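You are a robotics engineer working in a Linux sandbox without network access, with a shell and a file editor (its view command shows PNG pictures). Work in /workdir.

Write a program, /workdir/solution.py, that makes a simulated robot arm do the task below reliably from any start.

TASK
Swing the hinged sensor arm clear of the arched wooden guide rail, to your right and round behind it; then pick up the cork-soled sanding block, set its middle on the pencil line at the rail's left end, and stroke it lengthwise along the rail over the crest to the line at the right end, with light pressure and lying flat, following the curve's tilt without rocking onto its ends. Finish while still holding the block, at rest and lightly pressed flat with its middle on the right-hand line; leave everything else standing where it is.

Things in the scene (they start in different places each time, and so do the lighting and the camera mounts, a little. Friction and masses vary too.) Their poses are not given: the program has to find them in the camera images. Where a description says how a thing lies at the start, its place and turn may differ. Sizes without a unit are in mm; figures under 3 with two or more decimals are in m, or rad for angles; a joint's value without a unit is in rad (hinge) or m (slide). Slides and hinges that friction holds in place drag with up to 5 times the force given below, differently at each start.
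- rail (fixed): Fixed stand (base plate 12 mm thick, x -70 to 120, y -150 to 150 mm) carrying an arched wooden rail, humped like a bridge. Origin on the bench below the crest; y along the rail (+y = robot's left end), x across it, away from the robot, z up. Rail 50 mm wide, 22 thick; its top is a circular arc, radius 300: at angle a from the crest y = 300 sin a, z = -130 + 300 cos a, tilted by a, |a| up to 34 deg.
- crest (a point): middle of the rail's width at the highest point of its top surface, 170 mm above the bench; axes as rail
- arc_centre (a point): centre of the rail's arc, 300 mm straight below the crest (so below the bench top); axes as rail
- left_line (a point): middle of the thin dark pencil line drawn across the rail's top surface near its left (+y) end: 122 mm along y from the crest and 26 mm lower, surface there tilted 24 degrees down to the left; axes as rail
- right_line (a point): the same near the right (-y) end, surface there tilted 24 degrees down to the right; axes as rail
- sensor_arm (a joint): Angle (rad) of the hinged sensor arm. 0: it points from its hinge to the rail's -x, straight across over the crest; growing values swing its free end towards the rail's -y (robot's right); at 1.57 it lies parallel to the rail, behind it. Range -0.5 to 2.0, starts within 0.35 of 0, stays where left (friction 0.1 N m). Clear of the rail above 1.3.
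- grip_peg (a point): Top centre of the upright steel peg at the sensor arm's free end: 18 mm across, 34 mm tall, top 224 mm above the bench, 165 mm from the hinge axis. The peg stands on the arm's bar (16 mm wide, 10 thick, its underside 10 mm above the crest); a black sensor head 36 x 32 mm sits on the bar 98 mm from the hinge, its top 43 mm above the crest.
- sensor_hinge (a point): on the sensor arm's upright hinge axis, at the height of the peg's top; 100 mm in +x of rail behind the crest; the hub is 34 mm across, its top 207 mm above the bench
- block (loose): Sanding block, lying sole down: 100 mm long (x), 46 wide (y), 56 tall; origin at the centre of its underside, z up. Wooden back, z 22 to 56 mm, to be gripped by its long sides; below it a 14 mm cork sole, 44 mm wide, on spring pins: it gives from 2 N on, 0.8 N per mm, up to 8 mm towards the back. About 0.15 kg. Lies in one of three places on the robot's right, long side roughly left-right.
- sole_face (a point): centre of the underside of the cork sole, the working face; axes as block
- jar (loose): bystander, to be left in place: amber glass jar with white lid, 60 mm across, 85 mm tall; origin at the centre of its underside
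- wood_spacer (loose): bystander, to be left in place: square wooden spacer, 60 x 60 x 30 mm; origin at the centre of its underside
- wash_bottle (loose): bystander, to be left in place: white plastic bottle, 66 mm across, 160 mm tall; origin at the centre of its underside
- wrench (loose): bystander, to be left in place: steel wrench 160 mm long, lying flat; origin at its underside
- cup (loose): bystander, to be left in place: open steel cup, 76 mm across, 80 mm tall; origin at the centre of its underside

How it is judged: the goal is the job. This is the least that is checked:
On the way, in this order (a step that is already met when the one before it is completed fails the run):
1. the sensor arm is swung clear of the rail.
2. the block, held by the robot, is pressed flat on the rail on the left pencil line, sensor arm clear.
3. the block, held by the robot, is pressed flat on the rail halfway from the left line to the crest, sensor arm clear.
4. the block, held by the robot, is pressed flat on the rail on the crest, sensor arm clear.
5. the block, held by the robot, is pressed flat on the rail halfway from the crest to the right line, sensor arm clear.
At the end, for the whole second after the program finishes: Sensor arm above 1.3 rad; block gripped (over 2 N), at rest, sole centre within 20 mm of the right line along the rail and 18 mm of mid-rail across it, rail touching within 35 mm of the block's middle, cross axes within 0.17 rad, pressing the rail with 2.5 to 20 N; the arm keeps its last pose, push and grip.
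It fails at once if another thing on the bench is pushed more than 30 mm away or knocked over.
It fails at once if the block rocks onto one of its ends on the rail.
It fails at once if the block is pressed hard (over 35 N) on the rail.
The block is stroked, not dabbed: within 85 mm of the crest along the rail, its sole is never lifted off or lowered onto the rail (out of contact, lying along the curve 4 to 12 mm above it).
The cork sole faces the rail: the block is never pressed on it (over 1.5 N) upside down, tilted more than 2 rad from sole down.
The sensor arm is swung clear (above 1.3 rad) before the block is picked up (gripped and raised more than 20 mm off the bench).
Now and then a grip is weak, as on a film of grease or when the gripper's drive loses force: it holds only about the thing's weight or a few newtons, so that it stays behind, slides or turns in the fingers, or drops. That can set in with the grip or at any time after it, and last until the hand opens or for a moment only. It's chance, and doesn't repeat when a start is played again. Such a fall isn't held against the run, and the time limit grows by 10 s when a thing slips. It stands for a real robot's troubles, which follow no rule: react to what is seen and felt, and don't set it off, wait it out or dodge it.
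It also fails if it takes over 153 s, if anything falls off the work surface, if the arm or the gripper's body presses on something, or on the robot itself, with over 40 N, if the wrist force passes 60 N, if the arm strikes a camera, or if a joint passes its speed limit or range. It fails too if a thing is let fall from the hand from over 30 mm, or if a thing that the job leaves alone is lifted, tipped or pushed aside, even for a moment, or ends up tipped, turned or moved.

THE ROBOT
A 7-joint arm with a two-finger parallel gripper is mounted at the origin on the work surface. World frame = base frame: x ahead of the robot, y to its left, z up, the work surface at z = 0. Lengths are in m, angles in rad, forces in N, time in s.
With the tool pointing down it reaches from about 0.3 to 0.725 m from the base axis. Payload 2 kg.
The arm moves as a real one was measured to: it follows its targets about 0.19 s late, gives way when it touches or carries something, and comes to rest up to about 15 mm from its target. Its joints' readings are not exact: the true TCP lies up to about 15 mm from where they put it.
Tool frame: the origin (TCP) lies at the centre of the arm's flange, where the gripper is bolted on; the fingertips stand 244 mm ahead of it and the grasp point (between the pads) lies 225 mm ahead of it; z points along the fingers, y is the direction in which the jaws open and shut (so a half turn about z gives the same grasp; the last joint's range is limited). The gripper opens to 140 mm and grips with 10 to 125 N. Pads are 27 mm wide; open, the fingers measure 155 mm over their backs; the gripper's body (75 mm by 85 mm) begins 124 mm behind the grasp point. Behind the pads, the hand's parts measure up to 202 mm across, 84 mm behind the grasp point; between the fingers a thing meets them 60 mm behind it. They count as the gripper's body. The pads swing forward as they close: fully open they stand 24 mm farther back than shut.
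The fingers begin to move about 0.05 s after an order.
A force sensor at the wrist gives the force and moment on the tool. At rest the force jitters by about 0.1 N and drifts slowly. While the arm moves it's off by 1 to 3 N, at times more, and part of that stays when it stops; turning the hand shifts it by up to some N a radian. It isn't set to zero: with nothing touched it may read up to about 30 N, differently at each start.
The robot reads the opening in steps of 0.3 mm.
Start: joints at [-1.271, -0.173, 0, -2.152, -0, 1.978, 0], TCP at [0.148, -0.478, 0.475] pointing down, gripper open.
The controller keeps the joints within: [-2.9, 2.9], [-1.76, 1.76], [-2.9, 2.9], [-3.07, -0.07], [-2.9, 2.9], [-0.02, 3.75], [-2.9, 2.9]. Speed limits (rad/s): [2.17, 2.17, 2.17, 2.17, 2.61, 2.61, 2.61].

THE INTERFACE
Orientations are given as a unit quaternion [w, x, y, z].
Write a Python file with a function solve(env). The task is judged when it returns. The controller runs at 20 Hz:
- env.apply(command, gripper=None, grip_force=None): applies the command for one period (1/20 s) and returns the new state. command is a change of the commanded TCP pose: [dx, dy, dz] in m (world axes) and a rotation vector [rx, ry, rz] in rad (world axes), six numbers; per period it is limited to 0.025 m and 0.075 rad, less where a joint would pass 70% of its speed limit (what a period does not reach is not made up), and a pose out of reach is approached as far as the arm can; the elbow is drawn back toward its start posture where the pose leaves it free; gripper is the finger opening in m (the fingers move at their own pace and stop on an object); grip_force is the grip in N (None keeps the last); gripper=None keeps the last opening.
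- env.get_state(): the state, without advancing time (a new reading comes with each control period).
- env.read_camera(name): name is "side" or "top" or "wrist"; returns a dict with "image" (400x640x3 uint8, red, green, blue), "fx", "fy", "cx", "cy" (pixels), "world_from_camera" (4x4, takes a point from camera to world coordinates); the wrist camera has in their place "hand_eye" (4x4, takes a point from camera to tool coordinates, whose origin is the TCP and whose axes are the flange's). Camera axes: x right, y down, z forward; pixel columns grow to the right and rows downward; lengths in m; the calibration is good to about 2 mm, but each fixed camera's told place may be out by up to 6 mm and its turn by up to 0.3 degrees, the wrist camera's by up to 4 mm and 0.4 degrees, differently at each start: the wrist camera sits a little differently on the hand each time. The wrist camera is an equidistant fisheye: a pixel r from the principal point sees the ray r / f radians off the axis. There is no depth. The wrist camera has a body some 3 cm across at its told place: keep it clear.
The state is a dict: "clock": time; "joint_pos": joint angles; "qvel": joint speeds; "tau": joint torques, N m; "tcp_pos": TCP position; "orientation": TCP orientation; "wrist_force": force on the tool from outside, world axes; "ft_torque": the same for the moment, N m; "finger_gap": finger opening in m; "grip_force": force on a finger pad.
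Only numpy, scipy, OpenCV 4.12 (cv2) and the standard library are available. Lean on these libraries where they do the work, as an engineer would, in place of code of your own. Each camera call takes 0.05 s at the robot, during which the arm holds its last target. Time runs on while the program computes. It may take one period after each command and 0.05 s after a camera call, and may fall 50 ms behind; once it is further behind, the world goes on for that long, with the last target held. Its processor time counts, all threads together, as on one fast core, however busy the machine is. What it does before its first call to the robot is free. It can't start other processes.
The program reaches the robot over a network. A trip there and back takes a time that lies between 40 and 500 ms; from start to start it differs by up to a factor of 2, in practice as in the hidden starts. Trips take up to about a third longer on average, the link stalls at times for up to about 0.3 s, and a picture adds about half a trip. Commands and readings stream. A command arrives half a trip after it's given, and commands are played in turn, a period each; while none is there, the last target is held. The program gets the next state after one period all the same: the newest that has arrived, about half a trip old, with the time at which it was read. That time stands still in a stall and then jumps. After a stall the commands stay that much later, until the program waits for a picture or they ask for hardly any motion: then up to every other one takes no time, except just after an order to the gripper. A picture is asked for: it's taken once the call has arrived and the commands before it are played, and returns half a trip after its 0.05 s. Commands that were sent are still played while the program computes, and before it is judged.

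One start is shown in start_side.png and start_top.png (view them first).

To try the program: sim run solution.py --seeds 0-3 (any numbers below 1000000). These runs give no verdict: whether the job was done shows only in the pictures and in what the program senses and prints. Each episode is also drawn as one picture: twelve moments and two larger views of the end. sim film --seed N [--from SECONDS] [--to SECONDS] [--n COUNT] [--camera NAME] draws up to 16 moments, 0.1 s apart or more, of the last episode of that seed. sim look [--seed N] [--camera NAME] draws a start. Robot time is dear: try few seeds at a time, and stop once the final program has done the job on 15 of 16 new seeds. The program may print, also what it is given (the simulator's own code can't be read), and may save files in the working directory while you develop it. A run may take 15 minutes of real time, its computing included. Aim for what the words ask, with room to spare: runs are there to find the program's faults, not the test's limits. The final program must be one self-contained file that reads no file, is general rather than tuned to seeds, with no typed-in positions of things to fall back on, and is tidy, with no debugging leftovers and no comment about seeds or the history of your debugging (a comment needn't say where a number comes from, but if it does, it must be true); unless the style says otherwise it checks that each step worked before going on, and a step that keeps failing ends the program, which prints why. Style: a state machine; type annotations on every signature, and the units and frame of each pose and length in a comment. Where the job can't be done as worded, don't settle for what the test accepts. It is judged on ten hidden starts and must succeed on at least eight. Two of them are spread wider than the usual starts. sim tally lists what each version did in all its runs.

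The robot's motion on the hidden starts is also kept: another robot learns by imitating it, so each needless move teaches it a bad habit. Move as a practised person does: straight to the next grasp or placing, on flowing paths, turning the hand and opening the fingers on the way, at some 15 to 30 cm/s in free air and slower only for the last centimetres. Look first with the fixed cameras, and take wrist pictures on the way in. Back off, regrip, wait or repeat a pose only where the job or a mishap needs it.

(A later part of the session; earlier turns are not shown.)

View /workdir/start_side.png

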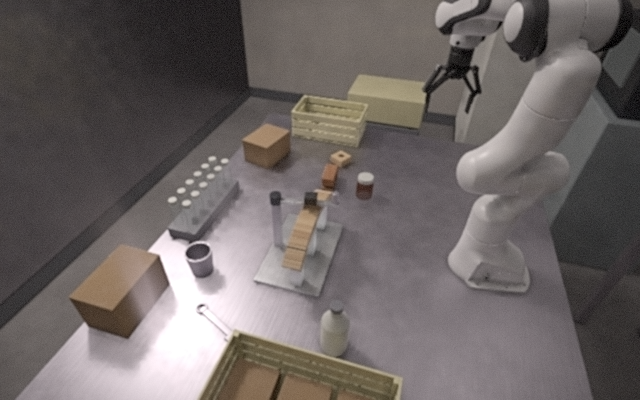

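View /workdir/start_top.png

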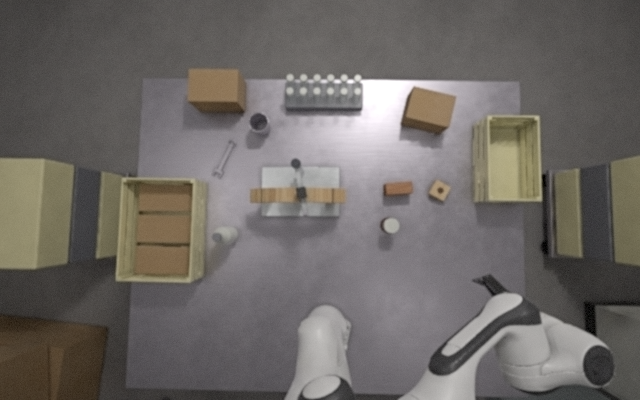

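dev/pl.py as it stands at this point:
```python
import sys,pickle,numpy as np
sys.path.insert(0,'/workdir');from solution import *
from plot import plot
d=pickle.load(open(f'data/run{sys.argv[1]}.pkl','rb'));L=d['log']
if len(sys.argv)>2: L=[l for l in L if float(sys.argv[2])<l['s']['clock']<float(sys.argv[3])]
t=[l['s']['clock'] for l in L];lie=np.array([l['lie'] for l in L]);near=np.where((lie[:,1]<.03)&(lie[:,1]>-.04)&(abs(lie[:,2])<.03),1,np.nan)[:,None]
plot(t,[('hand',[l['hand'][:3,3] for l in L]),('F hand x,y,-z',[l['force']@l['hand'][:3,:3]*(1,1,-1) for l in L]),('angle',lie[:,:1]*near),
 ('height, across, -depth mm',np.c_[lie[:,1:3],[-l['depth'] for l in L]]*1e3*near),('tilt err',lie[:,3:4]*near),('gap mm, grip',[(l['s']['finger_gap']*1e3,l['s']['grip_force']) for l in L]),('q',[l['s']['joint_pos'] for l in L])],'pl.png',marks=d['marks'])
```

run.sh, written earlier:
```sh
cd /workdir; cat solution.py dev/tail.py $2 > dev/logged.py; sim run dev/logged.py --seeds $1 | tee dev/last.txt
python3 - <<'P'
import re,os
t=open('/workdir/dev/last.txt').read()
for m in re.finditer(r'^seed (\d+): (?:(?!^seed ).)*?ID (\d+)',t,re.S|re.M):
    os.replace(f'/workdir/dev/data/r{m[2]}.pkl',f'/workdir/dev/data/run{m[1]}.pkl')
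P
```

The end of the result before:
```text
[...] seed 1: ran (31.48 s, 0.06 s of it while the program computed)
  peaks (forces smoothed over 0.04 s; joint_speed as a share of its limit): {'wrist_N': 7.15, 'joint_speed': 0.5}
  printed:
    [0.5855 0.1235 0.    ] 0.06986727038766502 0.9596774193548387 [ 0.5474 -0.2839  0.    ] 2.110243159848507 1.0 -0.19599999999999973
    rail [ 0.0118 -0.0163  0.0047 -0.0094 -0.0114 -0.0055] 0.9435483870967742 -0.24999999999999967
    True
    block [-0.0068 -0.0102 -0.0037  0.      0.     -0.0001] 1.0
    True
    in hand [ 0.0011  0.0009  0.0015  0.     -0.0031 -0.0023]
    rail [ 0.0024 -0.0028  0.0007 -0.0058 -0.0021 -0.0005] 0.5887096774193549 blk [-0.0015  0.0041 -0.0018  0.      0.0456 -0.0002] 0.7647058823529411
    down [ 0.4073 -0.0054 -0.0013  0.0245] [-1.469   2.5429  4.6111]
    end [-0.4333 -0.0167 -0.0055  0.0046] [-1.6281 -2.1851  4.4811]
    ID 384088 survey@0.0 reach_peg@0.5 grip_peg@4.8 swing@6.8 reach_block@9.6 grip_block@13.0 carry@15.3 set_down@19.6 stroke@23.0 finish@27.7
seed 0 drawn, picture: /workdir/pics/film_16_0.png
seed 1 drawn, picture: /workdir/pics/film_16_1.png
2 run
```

```bash
cd /workdir/dev; python3 pl.py 0; cat > sh.py <<'E'
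import sys,pickle,numpy as np,cv2
rows=[]
for s in sys.argv[1:]:
    d=pickle.load(open(f'data/run{s}.pkl','rb'));rows.append(np.hstack([x['shot']['image'][...,::-1] for x in d['shots'][-3:]]))
cv2.imwrite('t.png',np.vstack(rows))
E
python3 sh.py 0 1
```

View /workdir/pics/film_16_0.png

View /workdir/dev/pl.png

View /workdir/dev/t.png

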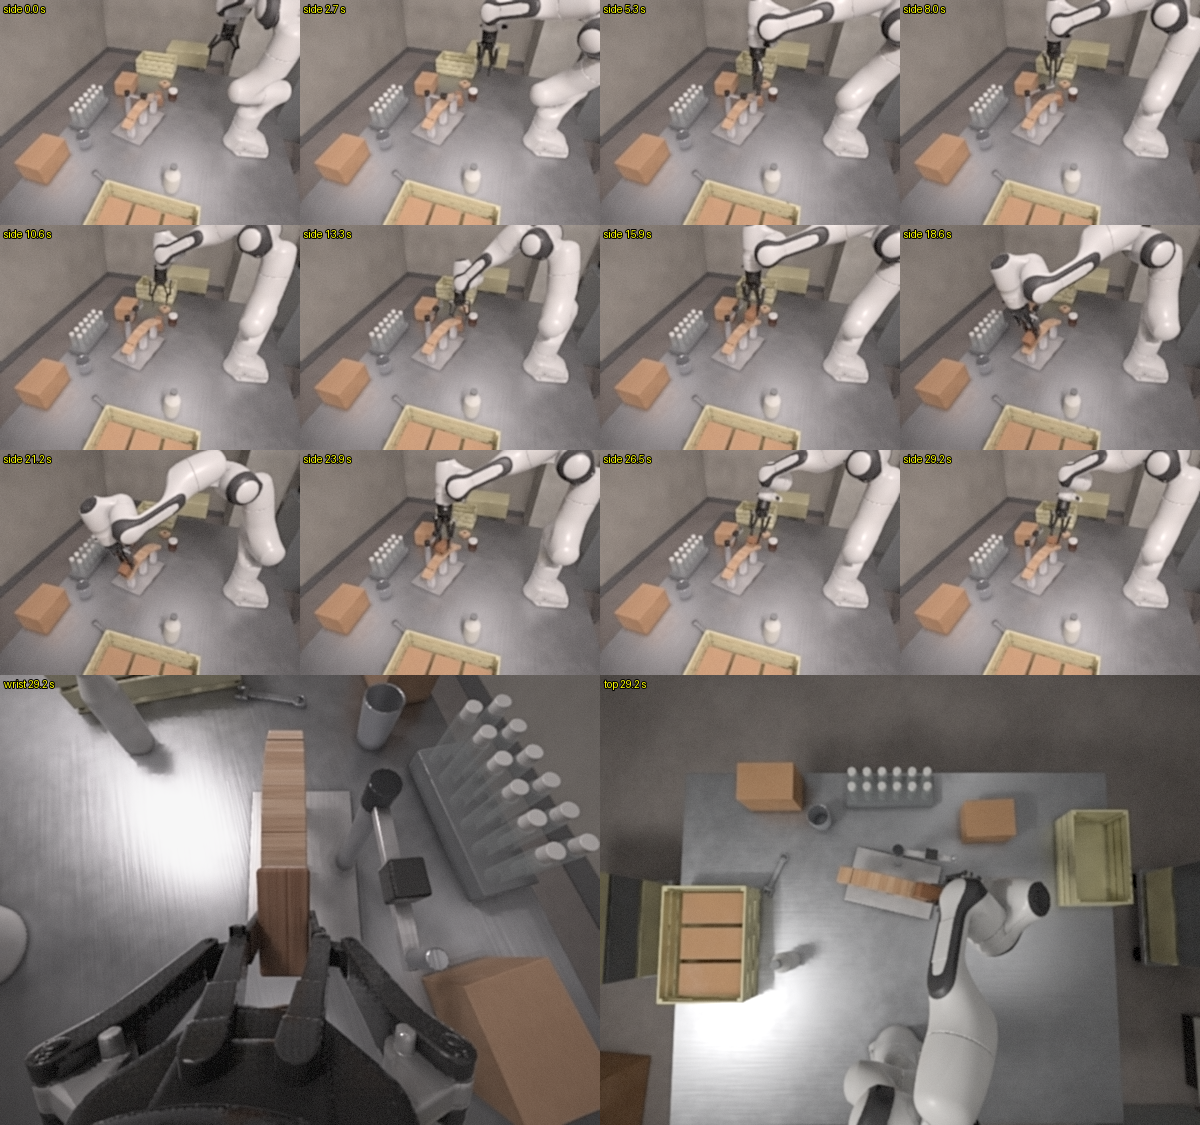

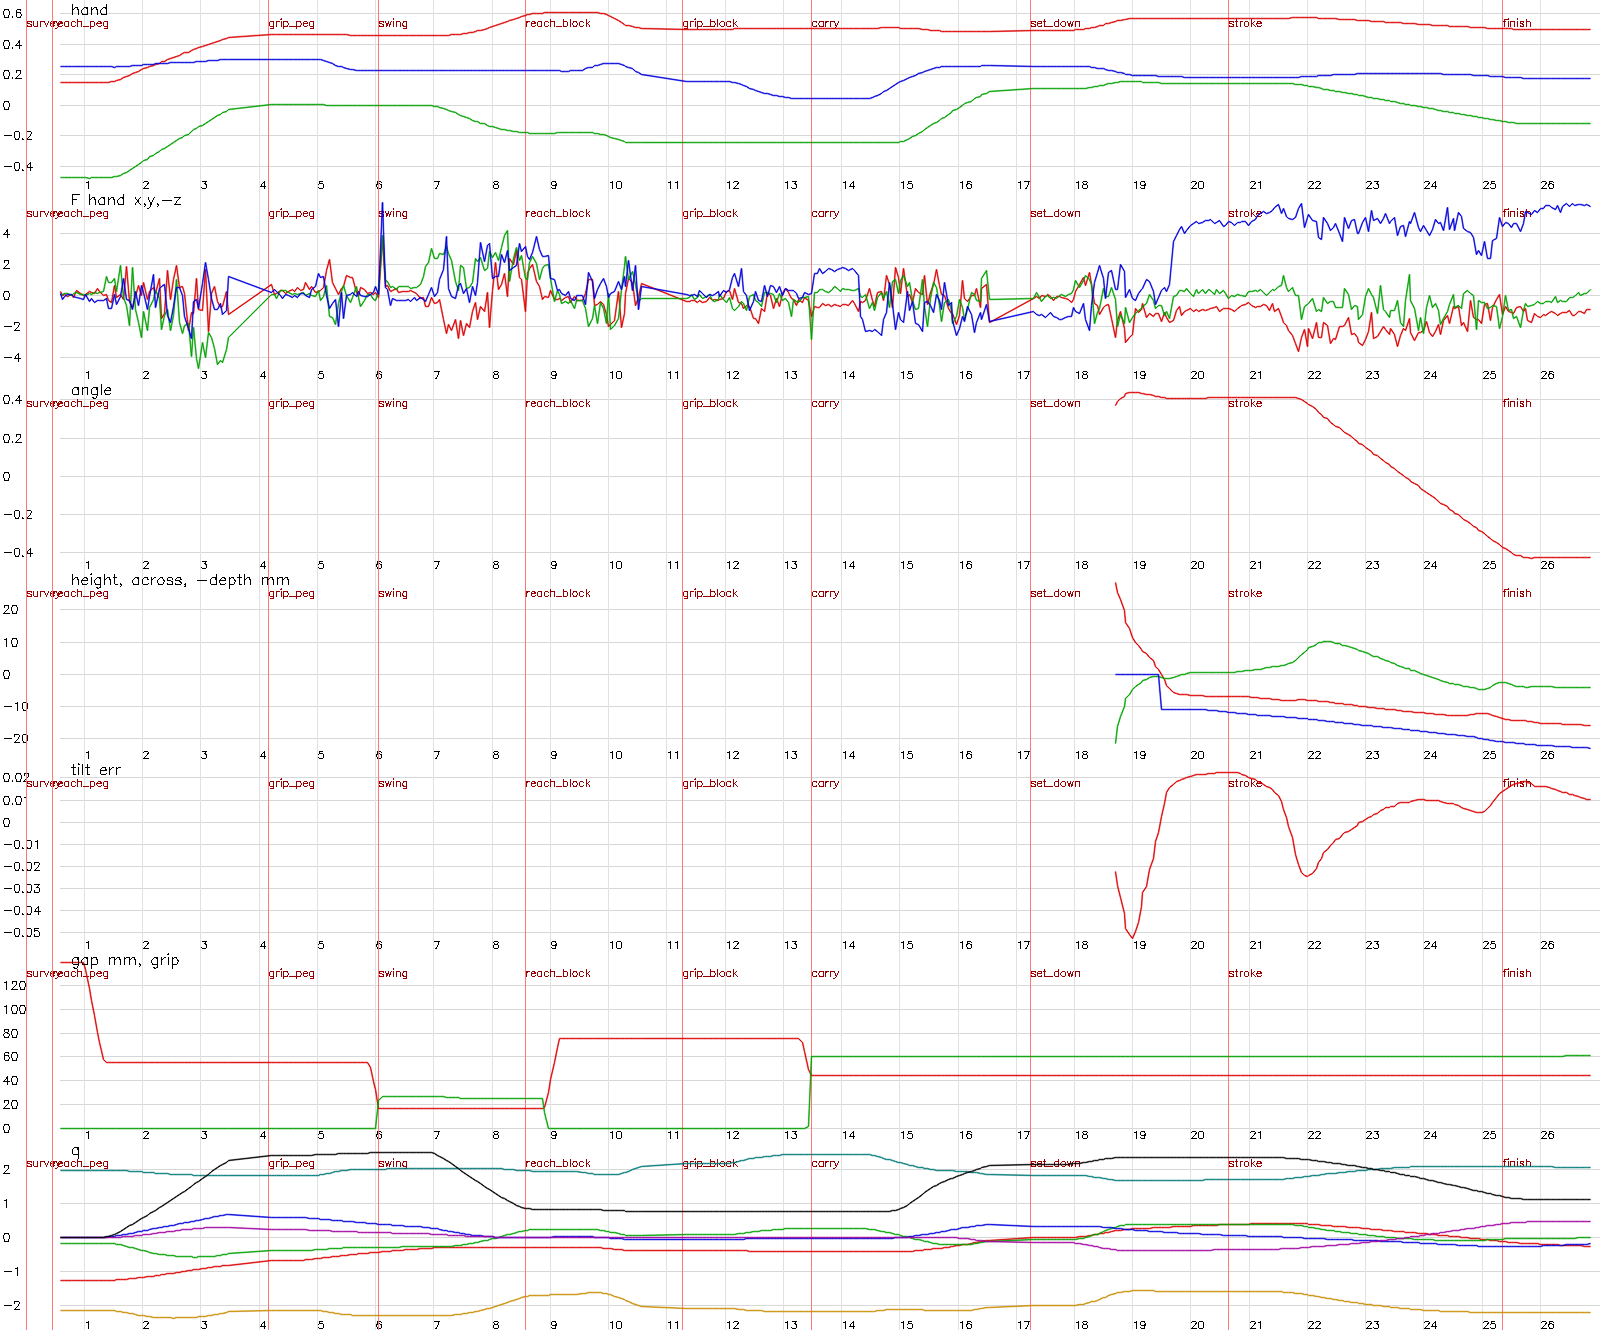

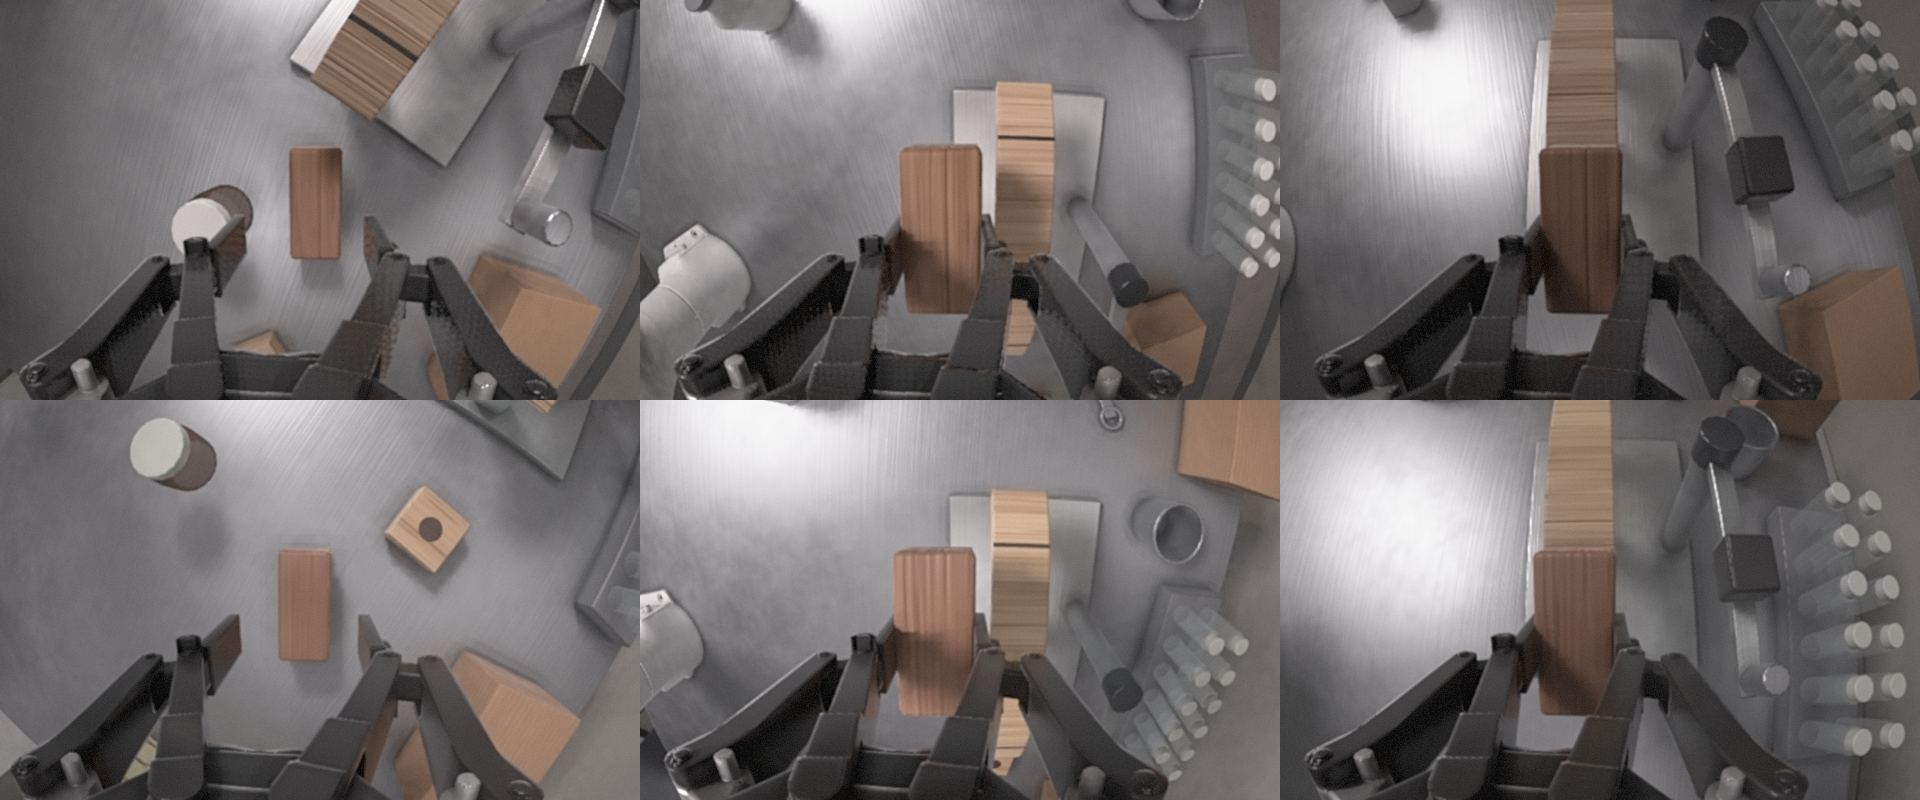

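```bash
cd /workdir; cat > dev/cal_tail.py <<'E'
def _run(self):
    r=self.robot
    self.survey(); r.look('side')
    def go(T):
        r.follow(path(r.target,[(T,.25)]),0.14); r.hold(.6); r.look('wrist')
    R=self.rail
    def H(a,h,x,yaw,lean=0): return R@on_arc(a,h,x)@pose(rotvec=(lean,0,0))@pose(rotvec=(0,0,yaw))@pose(rotvec=(math.pi,0,0))
    for args in [(-.42,.16,0,0),(-.2,.13,0,0),(0,.14,0,0),(.2,.13,0,0),(.36,.13,0,0),(.1,.14,-.07,-.8),(0,.14,.02,.8,.2),(0,.16,.04,1.57),(-.2,.14,0,2.4),(0,.15,-.1,1.57,-.2),(-.3,.14,-.06,-.9,.15)]:
        go(H(*args))
    go(raised(self.block_grasp(),.26)); go(raised(self.block_grasp(),.15))
Job.run=lambda s:_run(s)
E
mkdir -p dev/old; cp dev/data/run[01].pkl dev/old/; bash dev/run.sh 2-5 dev/cal_tail.py | grep -v "^    \["; for i in 2 3 4 5; do mv dev/data/run$i.pkl dev/data/cal$i.pkl; done
```

```text
seed 2: ran (41.28 s, 0.05 s of it while the program computed)
  peaks (forces smoothed over 0.04 s; joint_speed as a share of its limit): {'wrist_N': 1.97, 'joint_speed': 0.7}
  printed:
    ID 395517 survey@0.0
seed 3: ran (38.17 s)
  peaks (forces smoothed over 0.04 s; joint_speed as a share of its limit): {'wrist_N': 2.23, 'joint_speed': 0.63}
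  printed:
    ID 408547 survey@0.0
seed 4: ran (39.53 s, 0.05 s of it while the program computed)
  peaks (forces smoothed over 0.04 s; joint_speed as a share of its limit): {'wrist_N': 2.21, 'joint_speed': 0.61}
  printed:
    ID 385144 survey@0.0
seed 5: ran (38.53 s, 0.05 s of it while the program computed)
  peaks (forces smoothed over 0.04 s; joint_speed as a share of its limit): {'wrist_N': 2.14, 'joint_speed': 0.62}
  printed:
    ID 394041 survey@0.0
seed 2 drawn, picture: /workdir/pics/film_20_2.png
seed 3 drawn, picture: /workdir/pics/film_20_3.png
seed 4 drawn, picture: /workdir/pics/film_20_4.png
seed 5 drawn, picture: /workdir/pics/film_20_5.png
4 run
```

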